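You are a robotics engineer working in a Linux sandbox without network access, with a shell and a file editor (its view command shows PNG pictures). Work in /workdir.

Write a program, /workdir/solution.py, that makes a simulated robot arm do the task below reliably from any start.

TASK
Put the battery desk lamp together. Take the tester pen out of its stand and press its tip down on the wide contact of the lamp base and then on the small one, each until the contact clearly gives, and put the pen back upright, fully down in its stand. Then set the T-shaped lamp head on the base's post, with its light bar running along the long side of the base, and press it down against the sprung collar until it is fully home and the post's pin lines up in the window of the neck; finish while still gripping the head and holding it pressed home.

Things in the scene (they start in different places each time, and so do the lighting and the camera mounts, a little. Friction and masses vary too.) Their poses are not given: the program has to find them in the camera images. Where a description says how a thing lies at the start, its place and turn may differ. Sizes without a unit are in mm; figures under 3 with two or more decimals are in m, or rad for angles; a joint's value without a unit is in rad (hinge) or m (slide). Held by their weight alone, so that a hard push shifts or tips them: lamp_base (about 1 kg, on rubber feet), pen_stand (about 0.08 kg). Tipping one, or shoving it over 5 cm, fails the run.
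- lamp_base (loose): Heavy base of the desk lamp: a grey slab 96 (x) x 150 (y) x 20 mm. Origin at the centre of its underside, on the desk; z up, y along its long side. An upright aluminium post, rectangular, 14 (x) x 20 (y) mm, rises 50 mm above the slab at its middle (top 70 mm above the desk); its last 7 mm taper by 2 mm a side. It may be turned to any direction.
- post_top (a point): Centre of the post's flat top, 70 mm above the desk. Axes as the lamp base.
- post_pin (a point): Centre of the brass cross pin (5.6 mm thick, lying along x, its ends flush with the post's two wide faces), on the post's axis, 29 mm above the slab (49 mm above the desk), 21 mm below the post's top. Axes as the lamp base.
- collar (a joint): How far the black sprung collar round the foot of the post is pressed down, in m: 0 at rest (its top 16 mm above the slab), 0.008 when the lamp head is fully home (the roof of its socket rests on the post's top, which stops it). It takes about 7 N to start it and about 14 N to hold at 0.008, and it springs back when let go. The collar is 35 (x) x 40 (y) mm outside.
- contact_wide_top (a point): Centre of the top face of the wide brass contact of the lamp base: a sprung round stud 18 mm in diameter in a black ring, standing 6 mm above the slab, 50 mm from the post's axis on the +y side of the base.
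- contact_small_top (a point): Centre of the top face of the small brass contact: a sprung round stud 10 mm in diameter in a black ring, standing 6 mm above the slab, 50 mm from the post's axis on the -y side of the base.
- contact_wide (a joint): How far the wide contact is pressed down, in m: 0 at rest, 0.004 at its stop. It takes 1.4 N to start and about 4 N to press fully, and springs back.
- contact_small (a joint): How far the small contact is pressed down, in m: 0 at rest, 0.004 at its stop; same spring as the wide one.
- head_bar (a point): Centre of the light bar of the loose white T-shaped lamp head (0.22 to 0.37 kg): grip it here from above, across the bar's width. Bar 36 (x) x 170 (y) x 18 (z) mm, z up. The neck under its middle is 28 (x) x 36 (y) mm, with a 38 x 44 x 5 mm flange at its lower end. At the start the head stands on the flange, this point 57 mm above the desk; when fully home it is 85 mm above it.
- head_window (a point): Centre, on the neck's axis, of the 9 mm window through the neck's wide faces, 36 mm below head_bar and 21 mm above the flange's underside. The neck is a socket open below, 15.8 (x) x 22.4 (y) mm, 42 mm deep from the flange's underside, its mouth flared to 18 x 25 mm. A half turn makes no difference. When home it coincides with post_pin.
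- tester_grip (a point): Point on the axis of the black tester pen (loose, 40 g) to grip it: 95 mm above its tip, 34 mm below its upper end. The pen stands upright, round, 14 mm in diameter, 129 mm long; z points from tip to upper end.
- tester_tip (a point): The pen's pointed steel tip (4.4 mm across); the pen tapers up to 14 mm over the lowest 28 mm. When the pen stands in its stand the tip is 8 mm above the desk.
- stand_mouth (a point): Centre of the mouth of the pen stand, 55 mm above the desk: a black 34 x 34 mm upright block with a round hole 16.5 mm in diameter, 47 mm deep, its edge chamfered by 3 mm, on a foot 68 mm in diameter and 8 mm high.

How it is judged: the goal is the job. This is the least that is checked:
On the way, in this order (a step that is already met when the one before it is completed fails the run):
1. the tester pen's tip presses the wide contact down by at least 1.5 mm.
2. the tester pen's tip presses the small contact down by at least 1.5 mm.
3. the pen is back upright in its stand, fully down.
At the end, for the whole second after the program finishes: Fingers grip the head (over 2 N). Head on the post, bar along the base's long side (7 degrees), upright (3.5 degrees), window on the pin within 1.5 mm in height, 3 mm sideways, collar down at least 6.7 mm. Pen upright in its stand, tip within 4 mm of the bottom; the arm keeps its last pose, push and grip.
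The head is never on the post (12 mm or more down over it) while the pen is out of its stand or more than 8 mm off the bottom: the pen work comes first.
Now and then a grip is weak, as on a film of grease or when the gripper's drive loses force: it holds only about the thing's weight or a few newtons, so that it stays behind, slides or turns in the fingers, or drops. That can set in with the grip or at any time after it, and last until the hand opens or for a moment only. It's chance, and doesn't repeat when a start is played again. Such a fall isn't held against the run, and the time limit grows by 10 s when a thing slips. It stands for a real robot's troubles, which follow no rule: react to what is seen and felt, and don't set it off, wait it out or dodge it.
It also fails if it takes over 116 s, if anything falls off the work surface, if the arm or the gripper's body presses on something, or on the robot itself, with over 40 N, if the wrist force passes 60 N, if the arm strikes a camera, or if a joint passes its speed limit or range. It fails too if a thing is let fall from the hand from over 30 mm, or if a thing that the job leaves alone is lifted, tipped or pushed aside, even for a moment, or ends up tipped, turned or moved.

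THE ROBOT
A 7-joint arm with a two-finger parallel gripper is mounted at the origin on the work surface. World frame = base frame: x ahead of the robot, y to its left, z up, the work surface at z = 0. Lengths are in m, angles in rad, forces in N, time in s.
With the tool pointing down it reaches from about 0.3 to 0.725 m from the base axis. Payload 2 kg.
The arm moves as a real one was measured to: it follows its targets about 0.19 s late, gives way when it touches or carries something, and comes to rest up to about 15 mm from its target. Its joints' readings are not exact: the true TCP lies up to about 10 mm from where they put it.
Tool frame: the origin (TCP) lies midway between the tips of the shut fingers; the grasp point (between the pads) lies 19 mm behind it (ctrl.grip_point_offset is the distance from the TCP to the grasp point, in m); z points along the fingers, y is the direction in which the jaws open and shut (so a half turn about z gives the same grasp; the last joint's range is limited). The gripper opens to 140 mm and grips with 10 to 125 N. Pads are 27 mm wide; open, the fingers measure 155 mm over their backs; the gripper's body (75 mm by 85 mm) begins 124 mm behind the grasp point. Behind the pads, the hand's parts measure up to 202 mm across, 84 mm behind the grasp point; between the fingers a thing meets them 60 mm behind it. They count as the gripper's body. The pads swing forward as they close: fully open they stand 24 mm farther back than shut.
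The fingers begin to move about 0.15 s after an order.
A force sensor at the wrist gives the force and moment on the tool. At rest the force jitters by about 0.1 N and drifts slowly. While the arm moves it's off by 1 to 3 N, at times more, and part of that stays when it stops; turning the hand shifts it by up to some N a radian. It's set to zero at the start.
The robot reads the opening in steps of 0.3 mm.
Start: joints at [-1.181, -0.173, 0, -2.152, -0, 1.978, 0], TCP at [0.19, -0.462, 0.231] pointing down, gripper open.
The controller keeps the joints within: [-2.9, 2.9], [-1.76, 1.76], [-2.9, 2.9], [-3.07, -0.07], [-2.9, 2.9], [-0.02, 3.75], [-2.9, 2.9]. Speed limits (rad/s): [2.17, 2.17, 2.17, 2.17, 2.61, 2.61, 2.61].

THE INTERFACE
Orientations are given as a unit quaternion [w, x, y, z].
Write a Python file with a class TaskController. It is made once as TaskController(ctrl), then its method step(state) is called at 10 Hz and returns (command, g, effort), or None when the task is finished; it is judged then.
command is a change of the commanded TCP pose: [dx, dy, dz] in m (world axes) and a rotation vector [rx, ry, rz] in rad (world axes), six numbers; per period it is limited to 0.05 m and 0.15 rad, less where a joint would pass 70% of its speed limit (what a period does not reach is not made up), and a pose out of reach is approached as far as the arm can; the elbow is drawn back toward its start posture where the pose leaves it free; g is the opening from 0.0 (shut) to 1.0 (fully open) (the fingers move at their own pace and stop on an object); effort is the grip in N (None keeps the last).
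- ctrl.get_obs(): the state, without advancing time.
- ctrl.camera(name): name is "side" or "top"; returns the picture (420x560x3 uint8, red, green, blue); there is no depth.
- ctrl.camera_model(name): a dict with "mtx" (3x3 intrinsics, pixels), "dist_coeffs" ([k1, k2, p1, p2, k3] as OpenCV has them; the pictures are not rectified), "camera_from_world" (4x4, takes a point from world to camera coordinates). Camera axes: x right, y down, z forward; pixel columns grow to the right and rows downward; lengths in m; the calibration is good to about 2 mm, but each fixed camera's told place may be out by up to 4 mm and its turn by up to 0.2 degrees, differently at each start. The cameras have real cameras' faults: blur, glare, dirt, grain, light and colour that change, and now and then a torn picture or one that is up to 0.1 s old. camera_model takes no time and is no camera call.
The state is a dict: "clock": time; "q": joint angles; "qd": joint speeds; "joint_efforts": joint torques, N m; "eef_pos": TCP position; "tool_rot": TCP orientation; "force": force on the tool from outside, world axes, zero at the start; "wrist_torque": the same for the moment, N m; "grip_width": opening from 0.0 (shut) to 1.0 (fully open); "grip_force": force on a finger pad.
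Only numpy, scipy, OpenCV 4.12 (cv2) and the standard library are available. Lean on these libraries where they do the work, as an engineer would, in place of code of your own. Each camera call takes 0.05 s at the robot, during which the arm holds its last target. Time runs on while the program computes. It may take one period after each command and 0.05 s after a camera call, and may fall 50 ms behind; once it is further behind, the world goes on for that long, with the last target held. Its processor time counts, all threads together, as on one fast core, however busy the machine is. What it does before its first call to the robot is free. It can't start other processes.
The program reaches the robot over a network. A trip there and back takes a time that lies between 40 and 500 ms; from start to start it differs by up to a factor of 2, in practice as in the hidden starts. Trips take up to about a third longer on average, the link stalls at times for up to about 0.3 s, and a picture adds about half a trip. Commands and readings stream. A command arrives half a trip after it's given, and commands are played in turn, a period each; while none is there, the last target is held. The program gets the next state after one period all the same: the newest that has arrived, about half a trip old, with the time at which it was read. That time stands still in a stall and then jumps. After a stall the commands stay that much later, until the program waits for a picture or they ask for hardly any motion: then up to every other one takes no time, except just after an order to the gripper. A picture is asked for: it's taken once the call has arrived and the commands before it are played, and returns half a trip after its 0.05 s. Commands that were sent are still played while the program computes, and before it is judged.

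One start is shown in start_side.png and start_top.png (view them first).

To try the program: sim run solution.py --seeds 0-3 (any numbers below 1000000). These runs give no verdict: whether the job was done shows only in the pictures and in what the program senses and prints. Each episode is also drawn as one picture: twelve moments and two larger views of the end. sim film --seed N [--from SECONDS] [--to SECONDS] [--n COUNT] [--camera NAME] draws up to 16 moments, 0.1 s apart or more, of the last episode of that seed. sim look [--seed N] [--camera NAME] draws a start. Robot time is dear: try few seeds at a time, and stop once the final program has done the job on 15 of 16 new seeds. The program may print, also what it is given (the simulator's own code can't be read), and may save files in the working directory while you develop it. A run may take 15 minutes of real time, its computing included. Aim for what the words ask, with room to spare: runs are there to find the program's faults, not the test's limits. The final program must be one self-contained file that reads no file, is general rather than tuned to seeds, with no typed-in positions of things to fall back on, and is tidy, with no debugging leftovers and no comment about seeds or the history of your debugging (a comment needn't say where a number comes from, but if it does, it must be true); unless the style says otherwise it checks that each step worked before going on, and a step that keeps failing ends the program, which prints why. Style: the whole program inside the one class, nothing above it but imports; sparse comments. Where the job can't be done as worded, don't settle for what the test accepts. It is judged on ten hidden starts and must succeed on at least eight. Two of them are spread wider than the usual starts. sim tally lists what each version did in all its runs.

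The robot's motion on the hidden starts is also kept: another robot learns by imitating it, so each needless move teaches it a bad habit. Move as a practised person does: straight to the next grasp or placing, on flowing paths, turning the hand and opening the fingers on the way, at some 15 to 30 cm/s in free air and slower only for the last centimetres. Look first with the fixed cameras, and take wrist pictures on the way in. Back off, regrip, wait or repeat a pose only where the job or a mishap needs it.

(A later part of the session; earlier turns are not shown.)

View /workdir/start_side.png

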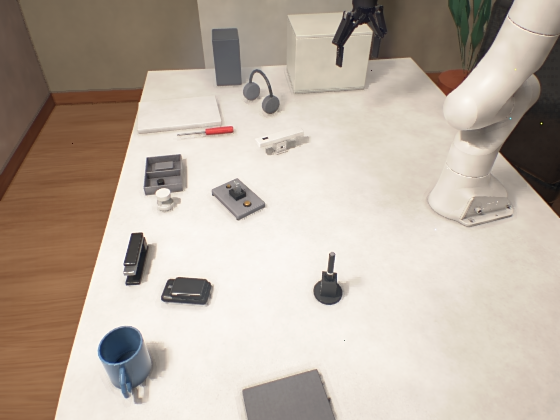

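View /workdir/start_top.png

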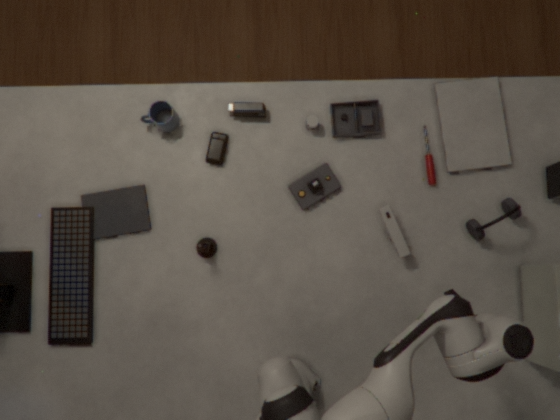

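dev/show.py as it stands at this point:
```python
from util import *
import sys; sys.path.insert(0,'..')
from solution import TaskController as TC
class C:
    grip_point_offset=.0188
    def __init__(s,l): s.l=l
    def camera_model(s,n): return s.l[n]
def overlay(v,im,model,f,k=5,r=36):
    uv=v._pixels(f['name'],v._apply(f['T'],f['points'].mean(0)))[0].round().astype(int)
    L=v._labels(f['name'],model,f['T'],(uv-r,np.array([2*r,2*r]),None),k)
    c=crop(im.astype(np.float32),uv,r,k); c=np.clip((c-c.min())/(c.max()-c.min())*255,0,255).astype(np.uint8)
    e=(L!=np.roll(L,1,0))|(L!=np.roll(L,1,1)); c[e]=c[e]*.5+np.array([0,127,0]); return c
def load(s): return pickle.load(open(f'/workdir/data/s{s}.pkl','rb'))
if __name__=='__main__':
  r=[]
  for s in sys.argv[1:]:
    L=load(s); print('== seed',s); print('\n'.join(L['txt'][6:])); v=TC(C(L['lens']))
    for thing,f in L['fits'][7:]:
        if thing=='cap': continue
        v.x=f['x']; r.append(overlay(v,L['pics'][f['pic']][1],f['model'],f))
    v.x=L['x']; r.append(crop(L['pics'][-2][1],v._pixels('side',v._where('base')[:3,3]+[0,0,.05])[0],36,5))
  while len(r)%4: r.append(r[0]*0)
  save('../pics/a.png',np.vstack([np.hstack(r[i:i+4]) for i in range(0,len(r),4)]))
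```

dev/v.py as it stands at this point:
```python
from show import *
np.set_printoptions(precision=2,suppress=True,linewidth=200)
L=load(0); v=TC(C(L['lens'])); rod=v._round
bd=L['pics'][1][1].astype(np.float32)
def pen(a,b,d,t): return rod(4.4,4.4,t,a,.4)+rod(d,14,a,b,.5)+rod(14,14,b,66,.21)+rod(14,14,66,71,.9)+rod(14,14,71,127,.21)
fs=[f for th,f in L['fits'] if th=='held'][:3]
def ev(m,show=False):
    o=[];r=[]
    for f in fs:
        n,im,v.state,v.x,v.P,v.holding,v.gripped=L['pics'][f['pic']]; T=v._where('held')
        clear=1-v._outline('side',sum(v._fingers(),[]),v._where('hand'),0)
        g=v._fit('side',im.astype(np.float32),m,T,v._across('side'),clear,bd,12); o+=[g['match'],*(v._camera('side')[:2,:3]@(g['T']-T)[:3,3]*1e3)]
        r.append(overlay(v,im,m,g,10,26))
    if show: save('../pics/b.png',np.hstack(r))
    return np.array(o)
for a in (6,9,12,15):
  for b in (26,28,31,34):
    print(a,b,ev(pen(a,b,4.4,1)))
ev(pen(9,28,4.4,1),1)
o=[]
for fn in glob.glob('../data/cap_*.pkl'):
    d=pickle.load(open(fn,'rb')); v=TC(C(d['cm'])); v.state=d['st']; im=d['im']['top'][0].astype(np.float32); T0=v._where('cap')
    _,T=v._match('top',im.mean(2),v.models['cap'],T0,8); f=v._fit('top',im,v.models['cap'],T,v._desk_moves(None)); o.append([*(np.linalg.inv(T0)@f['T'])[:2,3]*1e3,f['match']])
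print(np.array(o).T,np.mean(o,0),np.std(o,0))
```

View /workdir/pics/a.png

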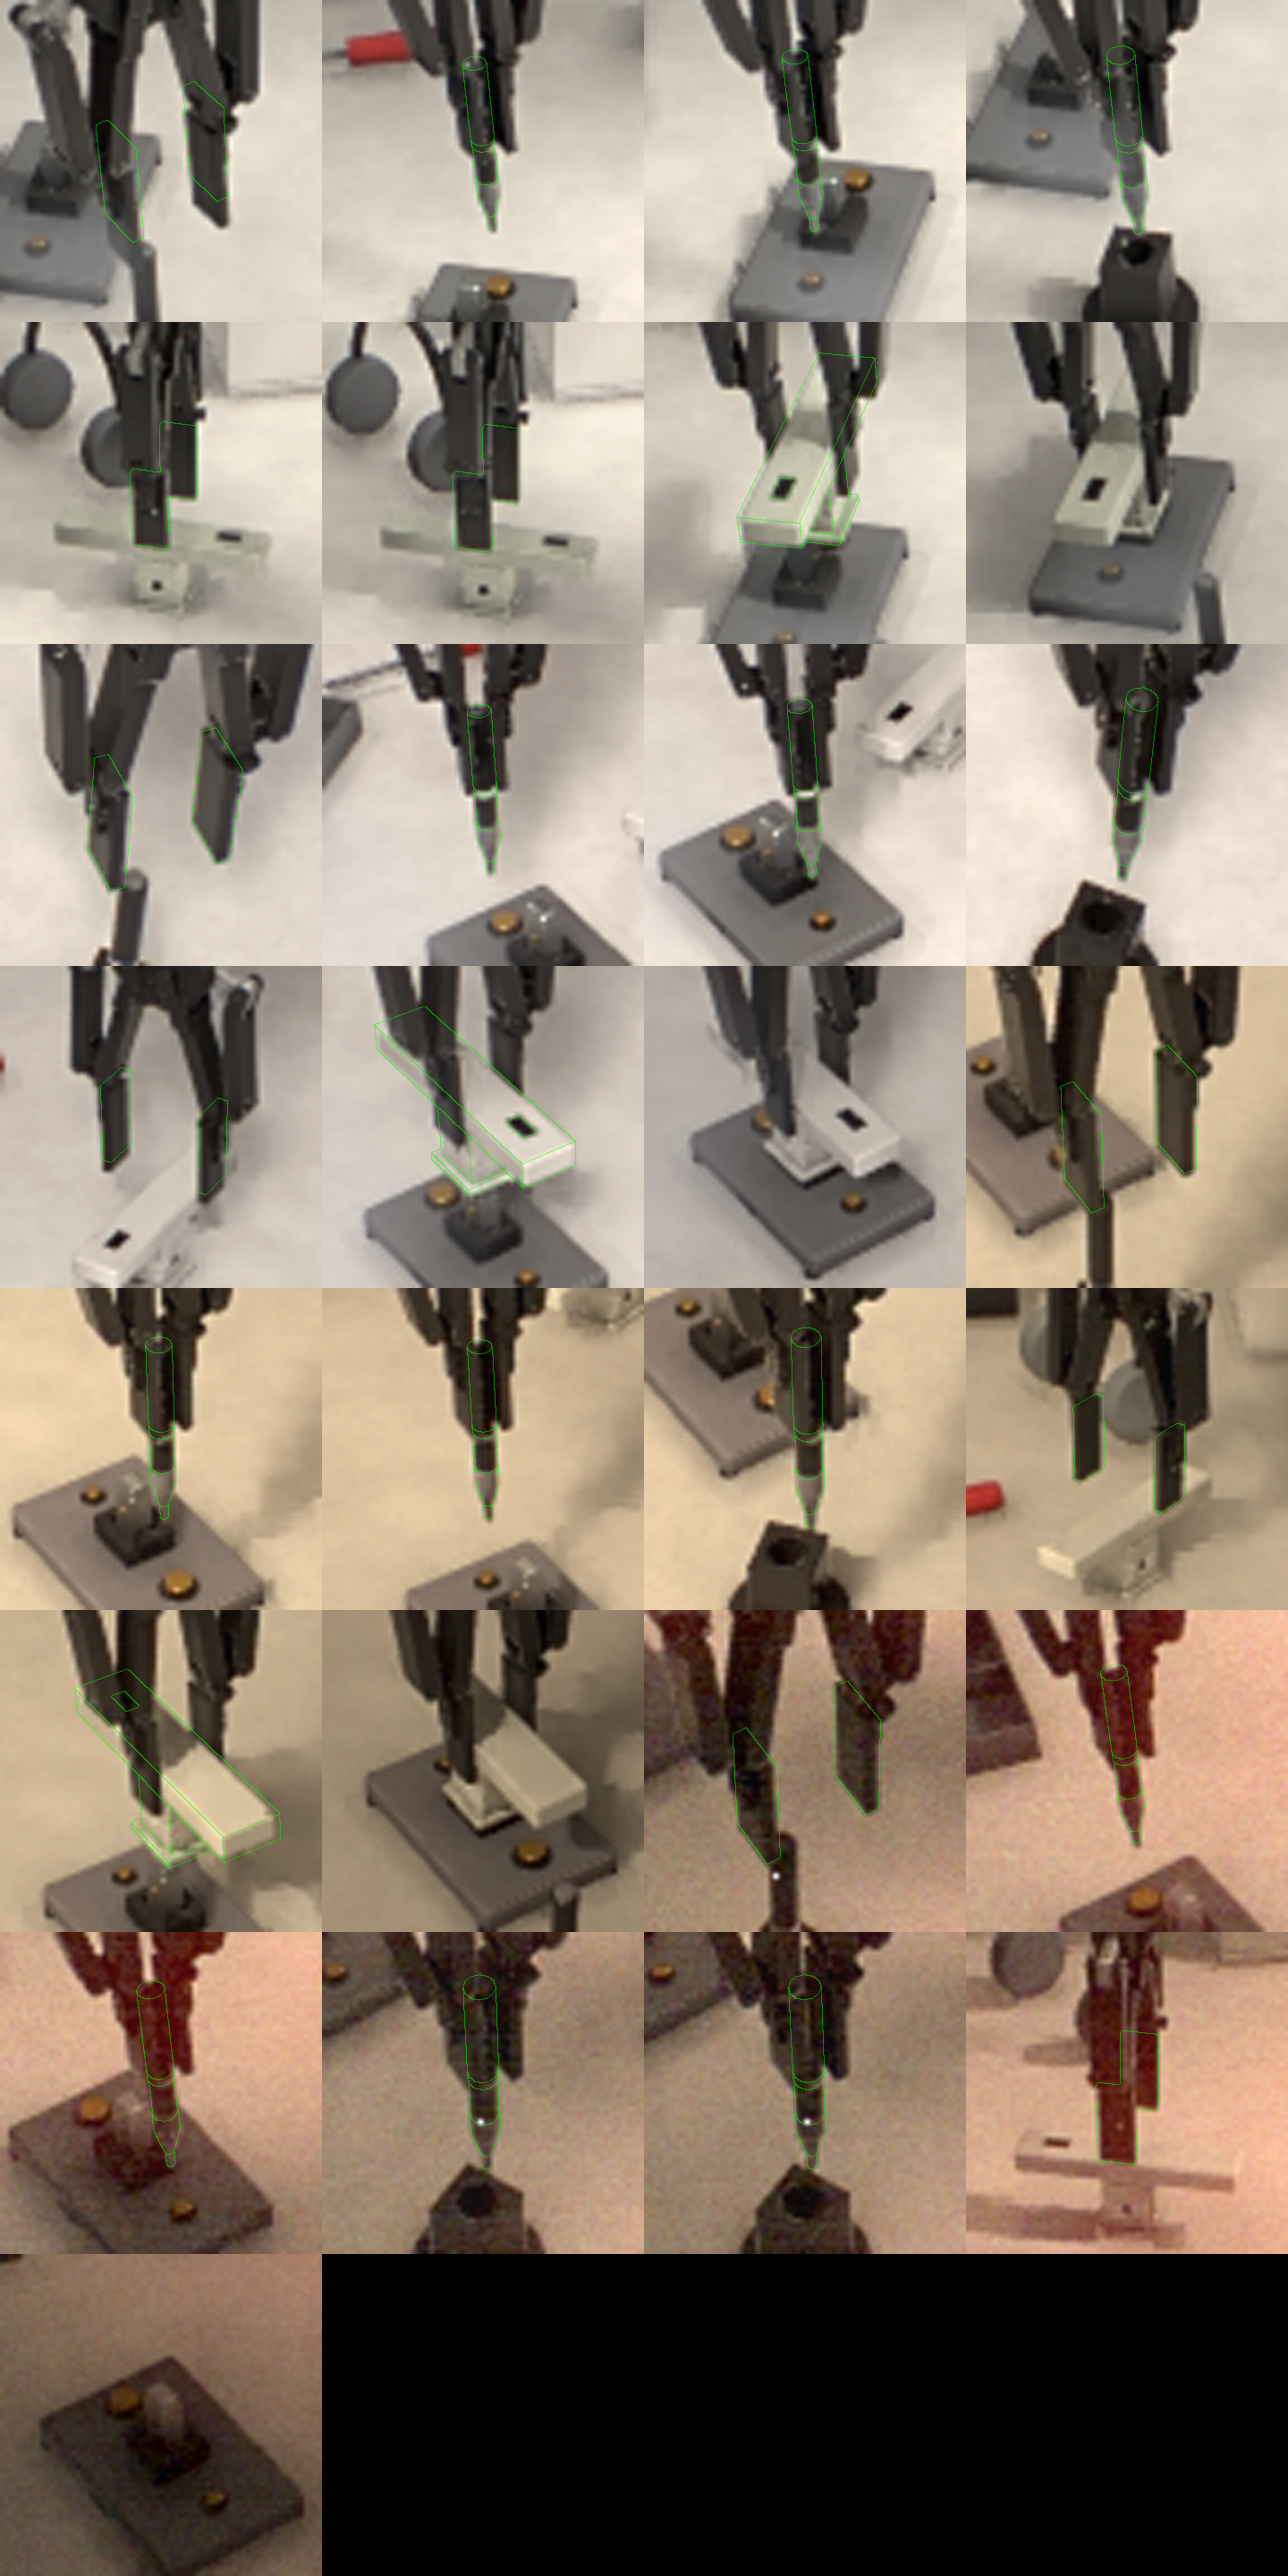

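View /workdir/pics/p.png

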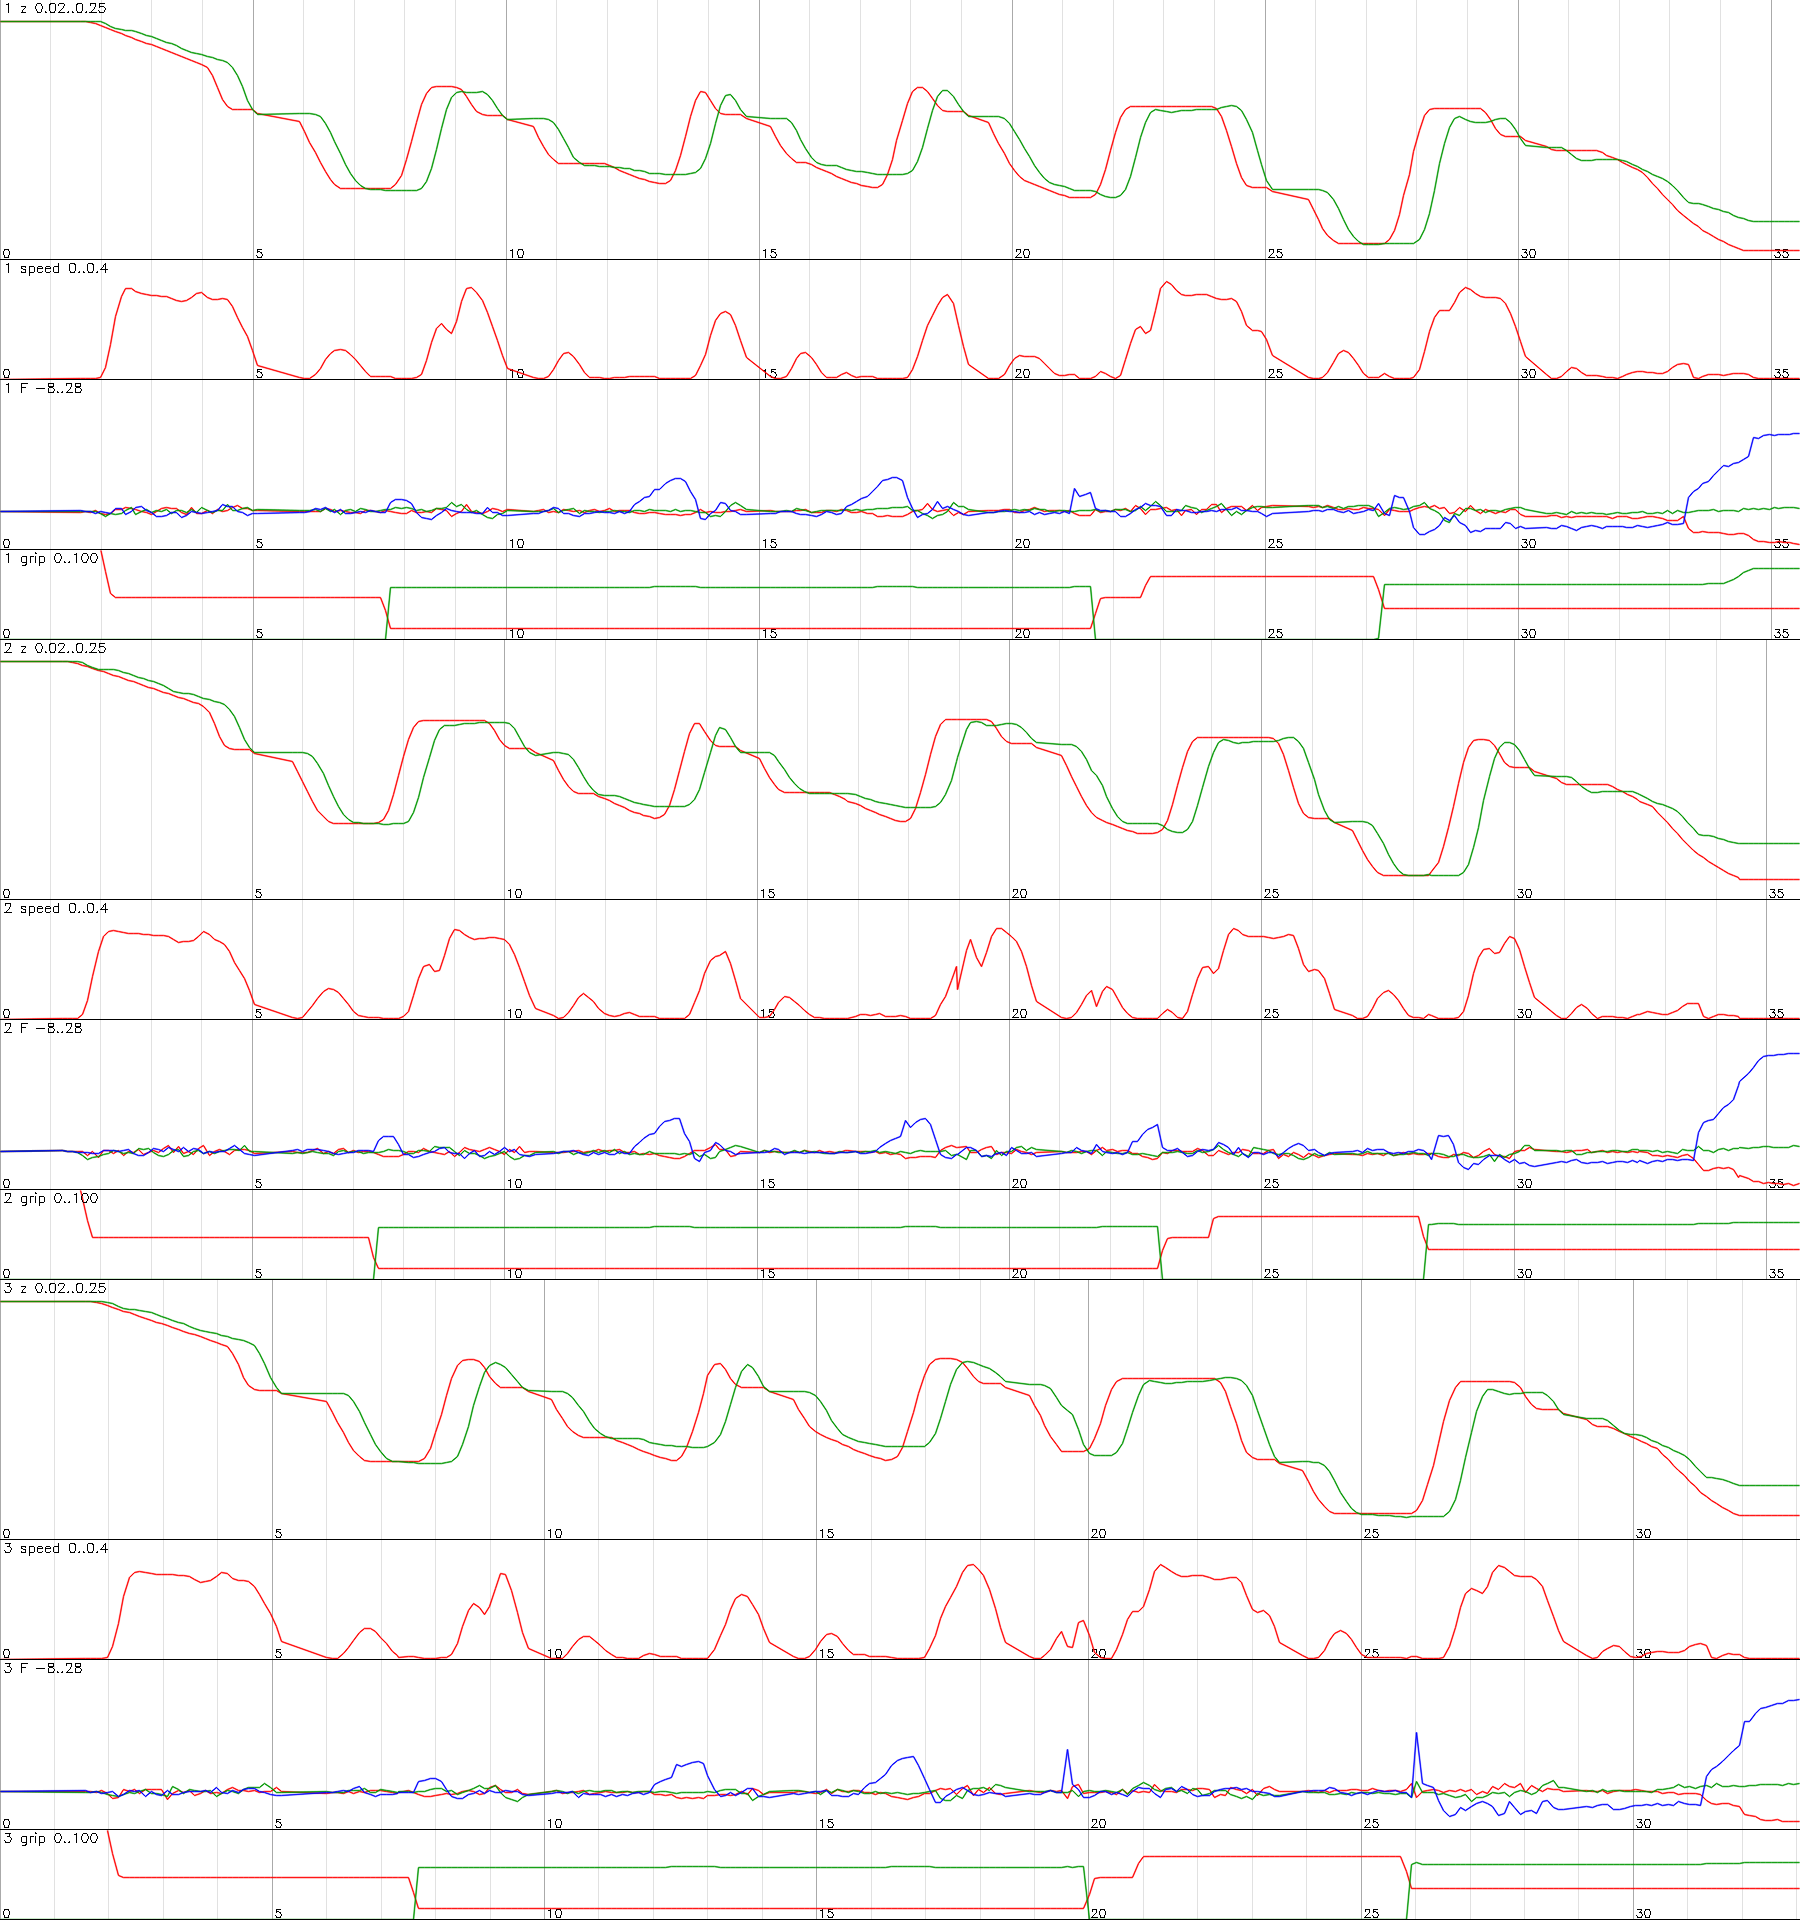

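```bash
cd /workdir; sim film --seed 4 --from 30 --to 33 --n 8 --camera side; sim film --seed 1 --from 33 --to 36.5 --n 8 --camera side; cd dev; cat > v.py <<'E'
from show import *
from scipy.spatial.transform import Rotation as R
np.set_printoptions(precision=1,suppress=True,linewidth=200)
for s,a,b in((3,7.2,9.3),(2,7,9),(4,29.6,31.4),(1,33.6,35.2)):
    S=load(s)['steps']; print(s); p0=None
    for st,c,o,h,T in S:
        if a<=st['clock']<=b:
            r=R.from_quat(np.roll(st['tool_rot'],-1))
            if p0 is None: p0=st['eef_pos']; r0=r; c0=c[:3,3]
            print('%.1f'%st['clock'],(c[:3,3]-c0)*1e3,(st['eef_pos']-p0)*1e3,np.degrees((r*r0.inv()).as_rotvec()),st['force'],'%.1f %.1f'%(st['grip_width']*140,st['grip_force']))
E
python3 v.py
```

```text
picture: /workdir/pics/part_0_4.png
picture: /workdir/pics/part_1_1.png
3
7.2 [0. 0. 0.] [0. 0. 0.] [0. 0. 0.] [-0.2  0.  -0.6] 46.1 0.0
7.3 [0. 0. 0.] [ 1.   0.1 -0.6] [-0.1 -0.2  0. ] [-0.4 -0.3 -0.5] 46.1 0.0
7.3 [0. 0. 0.] [ 1.3  0.1 -0.7] [-0.1 -0.3  0. ] [-0.3  0.  -0.2] 46.1 0.0
7.5 [0. 0. 0.] [ 2.6 -0.4 -1.2] [-0.3 -0.5  0. ] [ 0.1 -0.  -0.2] 46.1 0.0
7.6 [0. 0. 0.] [ 2.9 -1.  -1.6] [-0.4 -0.5  0. ] [-0.2 -0.2 -0.1] 30.0 0.0
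7.7 [0.  0.  0.3] [ 3.4 -1.3 -1.8] [-0.5 -0.6  0. ] [-0.7 -0.1  2.1] 11.9 58.3
7.8 [0.  0.  3.1] [ 3.6 -1.3 -1.8] [-0.6 -0.7  0.1] [-1.  -0.1  2.4] 11.9 58.3
7.9 [ 0.   0.  11.5] [ 3.5 -1.2 -1.8] [-0.7 -0.7  0.1] [-1.1  0.5  2.8] 11.9 58.3
8.0 [ 0.   0.  25.5] [ 3.6 -1.2 -1.8] [-0.9 -0.8  0.2] [-0.9  0.6  2.7] 11.9 58.3
8.1 [ 0.  0. 42.] [ 4.  -1.5 -1.7] [-1.  -0.9  0.2] [-0.6  0.6  2. ] 11.9 58.3
8.2 [ 0.  -0.1 58.7] [ 4.2 -2.  -1.6] [-1.1 -0.9  0.2] [-0.5 -0.1  0.5] 11.9 58.3
8.3 [ 0.1 -1.9 74.1] [ 5.1 -3.1 -0.8] [-1.2 -1.1  0.1] [-0.7  0.1 -1. ] 11.9 58.3
8.4 [  0.6 -10.1  85. ] [ 7.3 -3.3  3.9] [-1.1 -1.4 -0. ] [-0.5 -0.7 -1.5] 11.9 58.3
8.5 [  1.7 -27.4  89.8] [ 9.  -3.5 14.8] [-1.1 -1.7 -0.3] [-0.  -0.3 -1.5] 11.9 58.3
8.6 [  3.2 -51.9  90.6] [10.5 -3.4 31.1] [-1.2 -1.9 -0.6] [ 0.2  0.1 -0.7] 11.9 58.3
8.7 [  4.8 -79.   90.5] [11.5 -3.9 49.7] [-1.2 -2.1 -0.9] [-0.   0.5 -0.4] 11.9 58.3
8.8 [   6.4 -104.5   88.8] [11.9 -6.9 66.6] [-1.3 -2.3 -1. ] [-0.6  1.3  0.3] 11.9 58.3
8.9 [   7.7 -125.    83.5] [ 12.6 -16.   78.5] [-1.3 -2.4 -1. ] [-0.5  0.6 -0.4] 11.9 58.3
9.0 [   8.5 -139.4   75.7] [ 14.6 -29.3  84.5] [-1.4 -2.4 -0.9] [0.7 0.6 0.1] 11.9 58.3
9.1 [   9.  -147.7   69.1] [ 19.2 -56.4  87.3] [-1.4 -2.3 -0.9] [ 1.3  1.3 -0.1] 11.9 58.3
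9.2 [   9.3 -151.2   66.2] [ 21.7 -85.1  85.8] [-1.5 -1.9 -0.9] [ 0.5 -0.2 -0.2] 11.9 58.3
9.3 [   9.3 -151.8   65.7] [  21.7 -110.9   82.7] [-1.6 -1.4 -1. ] [-0.2 -1.4  0.2] 11.9 58.3
2
7.0 [0. 0. 0.] [0. 0. 0.] [0. 0. 0.] [ 0.2 -0.1 -0.3] 46.1 0.0
7.1 [0. 0. 0.] [ 0.9  0.3 -0.6] [-0.  -0.2 -0. ] [-0.2 -0.1  0.2] 46.1 0.0
7.2 [0. 0. 0.] [ 1.5  0.4 -0.9] [-0.1 -0.3  0. ] [-0.1 -0.4  0.2] 46.1 0.0
7.3 [0. 0. 0.] [ 1.8  0.1 -1.3] [-0.1 -0.4  0. ] [-0.  -0.1  0.1] 46.1 0.0
7.4 [0. 0. 0.] [ 2.1 -0.2 -1.7] [-0.2 -0.4  0. ] [-0.3 -0.2  0.1] 23.8 0.0
7.5 [0.  0.  0.3] [ 2.6 -0.3 -1.7] [-0.3 -0.5  0. ] [-0.7 -0.1  2.3] 11.9 58.3
7.6 [0.  0.  3.1] [ 2.5 -0.2 -1.7] [-0.4 -0.6  0.1] [-1.1 -0.   3.2] 11.9 58.3
7.7 [ 0.   0.  11.5] [ 2.5 -0.2 -1.7] [-0.4 -0.6  0.1] [-1.   0.4  3.1] 11.9 58.4
7.8 [ 0.   0.  25.5] [ 2.6 -0.2 -1.7] [-0.5 -0.7  0.2] [-1.1  0.1  3.1] 11.9 58.4
7.9 [ 0.  0. 42.] [ 2.9 -0.3 -1.6] [-0.6 -0.8  0.2] [-1.   0.3  1.6] 11.9 58.3
8.0 [ 0.  -0.  58.7] [ 3.3 -0.8 -1.4] [-0.6 -0.8  0.2] [-0.6  0.1 -0.6] 11.9 58.3
8.1 [ 0.9 -1.5 74.2] [ 5.1 -1.3  0.8] [-0.6 -1.1  0.1] [ 0.1 -0.4 -0.6] 11.9 58.3
8.2 [ 4.9 -8.3 85.3] [ 7.4 -1.3  8.2] [-0.6 -1.4 -0.1] [ 0.  -0.5 -1.3] 11.9 58.3
8.3 [ 13.5 -23.   90.3] [ 9.  -1.1 21.8] [-0.7 -1.6 -0.5] [-0.2  0.2 -1. ] 11.9 58.3
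8.4 [ 25.9 -44.1  91.2] [10.6 -0.9 39.5] [-0.7 -1.9 -0.8] [ 0.6  0.1 -0.6] 11.9 58.3
8.5 [ 39.7 -67.6  91.2] [11.9 -1.9 57.7] [-0.7 -2.2 -0.9] [ 0.1 -0.1 -0.2] 11.9 58.3
8.6 [ 53.9 -91.7  91.2] [14.8 -6.7 72.8] [-0.7 -2.4 -1. ] [-0.2  1.   0. ] 11.9 58.3
8.7 [  68.1 -115.9   91.2] [ 21.2 -18.3  82.2] [-0.7 -2.6 -0.9] [-0.4  0.9  0.6] 11.9 58.3
8.8 [  82.2 -140.    91.2] [ 31.3 -36.6  85.7] [-0.8 -2.6 -0.9] [-0.7  0.8  0.8] 11.9 58.3
8.9 [  96.4 -164.2   91.2] [ 44.2 -60.3  85.9] [-0.9 -2.5 -1. ] [-0.1  0.9 -0.1] 11.9 58.3
9.0 [ 110.6 -188.3   91.2] [ 57.4 -87.2  85.9] [-1.  -2.5 -1.1] [-1.2 -0.  -0.4] 11.9 58.3
4
29.7 [0. 0. 0.] [0. 0. 0.] [0. 0. 0.] [ 0.6 -0.7  0. ] 69.9 0.0
29.8 [0. 0. 0.] [-0.  -0.2 -0.3] [ 0.  -0.1 -0.1] [ 0.8 -0.8  0.3] 69.9 0.0
29.9 [0. 0. 0.] [-0.1 -0.1 -0.5] [ 0.1 -0.1 -0.1] [ 0.9 -0.9  0. ] 69.9 0.0
30.0 [0. 0. 0.] [-0.3 -0.  -0.9] [ 0.1 -0.1  0. ] [ 0.6 -0.8  0. ] 69.9 0.0
30.1 [0. 0. 0.] [-0.6  0.1 -1.1] [ 0.1 -0.   0.1] [ 0.7 -0.6  0.1] 69.9 0.0
30.2 [0. 0. 0.] [-0.7 -0.  -1.3] [ 0.1 -0.   0.3] [-0.  -3.5  1.2] 43.6 0.2
30.3 [0.  0.  0.3] [ 0.1 -1.   0.2] [-0.1 -0.2  0.3] [ 1.  -0.6 -1.2] 33.7 62.3
30.4 [0.  0.  3.1] [-0.7 -0.2 -0.7] [ 0.  -0.1  0.4] [ 0.9 -0.4 -0.1] 33.7 62.5
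30.5 [ 0.   0.  11.5] [-0.6 -0.2 -0.8] [ 0.  -0.1  0.4] [ 0.4 -0.5  2.4] 33.7 62.8
30.6 [ 0.1  0.2 25.5] [-0.7 -0.2 -0.9] [ 0.  -0.1  0.5] [ 0.9 -0.6  0.8] 35.4 17.9
30.7 [ 0.7  1.7 42.8] [-0.7 -0.3 -0.9] [ 0.  -0.1  0.5] [ 0.5 -0.4  1.6] 35.4 17.5
30.8 [ 2.6  5.9 61.5] [-0.7 -0.3 -0.9] [ 0.  -0.1  0.6] [ 0.7 -0.6  0.7] 35.4 17.5
30.9 [ 5.6 12.8 81.5] [-0.7 -0.4 -0.7] [ 0.  -0.1  0.7] [ 0.8 -0.5 -1.8] 35.4 17.2
31.0 [  9.9  22.4 100.1] [-0.  -0.9  1. ] [-0.1 -0.3  0.7] [ 0.6 -0.1 -2.7] 35.4 16.5
31.1 [ 16.4  37.1 112.9] [ 1.2 -1.4  8.6] [-0.3 -0.5  0.9] [ 1.  -0.6 -3.1] 35.4 13.8
31.2 [ 25.6  58.1 118.4] [ 2.4 -1.  22.7] [-0.3 -0.7  0.7] [ 0.4 -1.3 -1.3] 35.1 13.1
31.3 [ 25.6  58.1 118.4] [ 4.8  1.2 42.5] [-0.3 -0.9 -0.1] [ 0.4 -1.7 -0.1] 4.0 0.0
1
33.6 [0. 0. 0.] [0. 0. 0.] [0. 0. 0.] [-4.3  0.2  5.9] 34.2 61.8
33.8 [-0.2  0.  -2.9] [-0.1 -0.  -1.6] [-0.  -0.1 -0. ] [-4.4  0.2  6.3] 34.2 61.9
33.9 [-0.3  0.  -5.5] [-0.1 -0.1 -3. ] [-0.  -0.2 -0. ] [-4.5  0.3  7.7] 34.2 62.1
34.0 [-0.5  0.  -8. ] [-0.2 -0.1 -4.4] [-0.1 -0.3 -0. ] [-4.6 -0.1  8.6] 34.2 62.3
34.1 [ -0.8   0.  -10.2] [-0.2 -0.1 -5.6] [-0.1 -0.3 -0. ] [-4.7  0.2  9.7] 34.2 62.8
34.2 [ -1.    0.  -12.4] [-0.2  0.  -7.1] [-0.1 -0.4 -0. ] [-4.9  0.2  9.6] 34.2 64.6
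34.3 [ -1.2   0.  -14.5] [-0.2  0.2 -9. ] [-0.1 -0.4 -0. ] [-5.   0.2 10.3] 34.2 67.3
34.4 [ -1.4   0.  -16.6] [ -0.1   0.4 -10.8] [-0.1 -0.5  0. ] [-4.7 -0.  10.4] 34.2 70.7
34.5 [ -1.6   0.  -18.5] [ -0.1   0.5 -12.5] [-0.1 -0.5  0. ] [-4.7  0.6 11.1] 34.2 74.2
34.6 [ -1.6   0.  -18.5] [ -0.    0.6 -14.1] [-0.1 -0.5  0. ] [-5.   0.5 11.8] 34.2 77.4
34.6 [ -1.6   0.  -18.5] [  0.1   0.6 -14.6] [-0.1 -0.6  0. ] [-6.   0.6 15.9] 34.2 78.7
34.8 [ -1.6   0.  -18.5] [  0.1   0.6 -14.6] [-0.1 -0.6  0. ] [-6.4  0.5 15.4] 34.2 78.7
34.9 [ -1.6   0.  -18.5] [  0.1   0.6 -14.7] [-0.1 -0.6  0. ] [-6.4  0.7 16.3] 34.2 78.8
35.0 [ -1.6   0.  -18.5] [  0.1   0.6 -14.7] [-0.1 -0.6  0. ] [-6.6  0.5 16.5] 34.2 78.8
35.1 [ -1.6   0.  -18.5] [  0.1   0.6 -14.7] [-0.1 -0.6  0. ] [-6.5  0.7 16.2] 34.2 78.8
35.1 [ -1.6   0.  -18.5] [  0.1   0.6 -14.6] [-0.2 -0.6  0. ] [-6.4  0.7 16.4] 34.2 78.9
```

View /workdir/pics/part_0_4.png

View /workdir/pics/part_1_1.png

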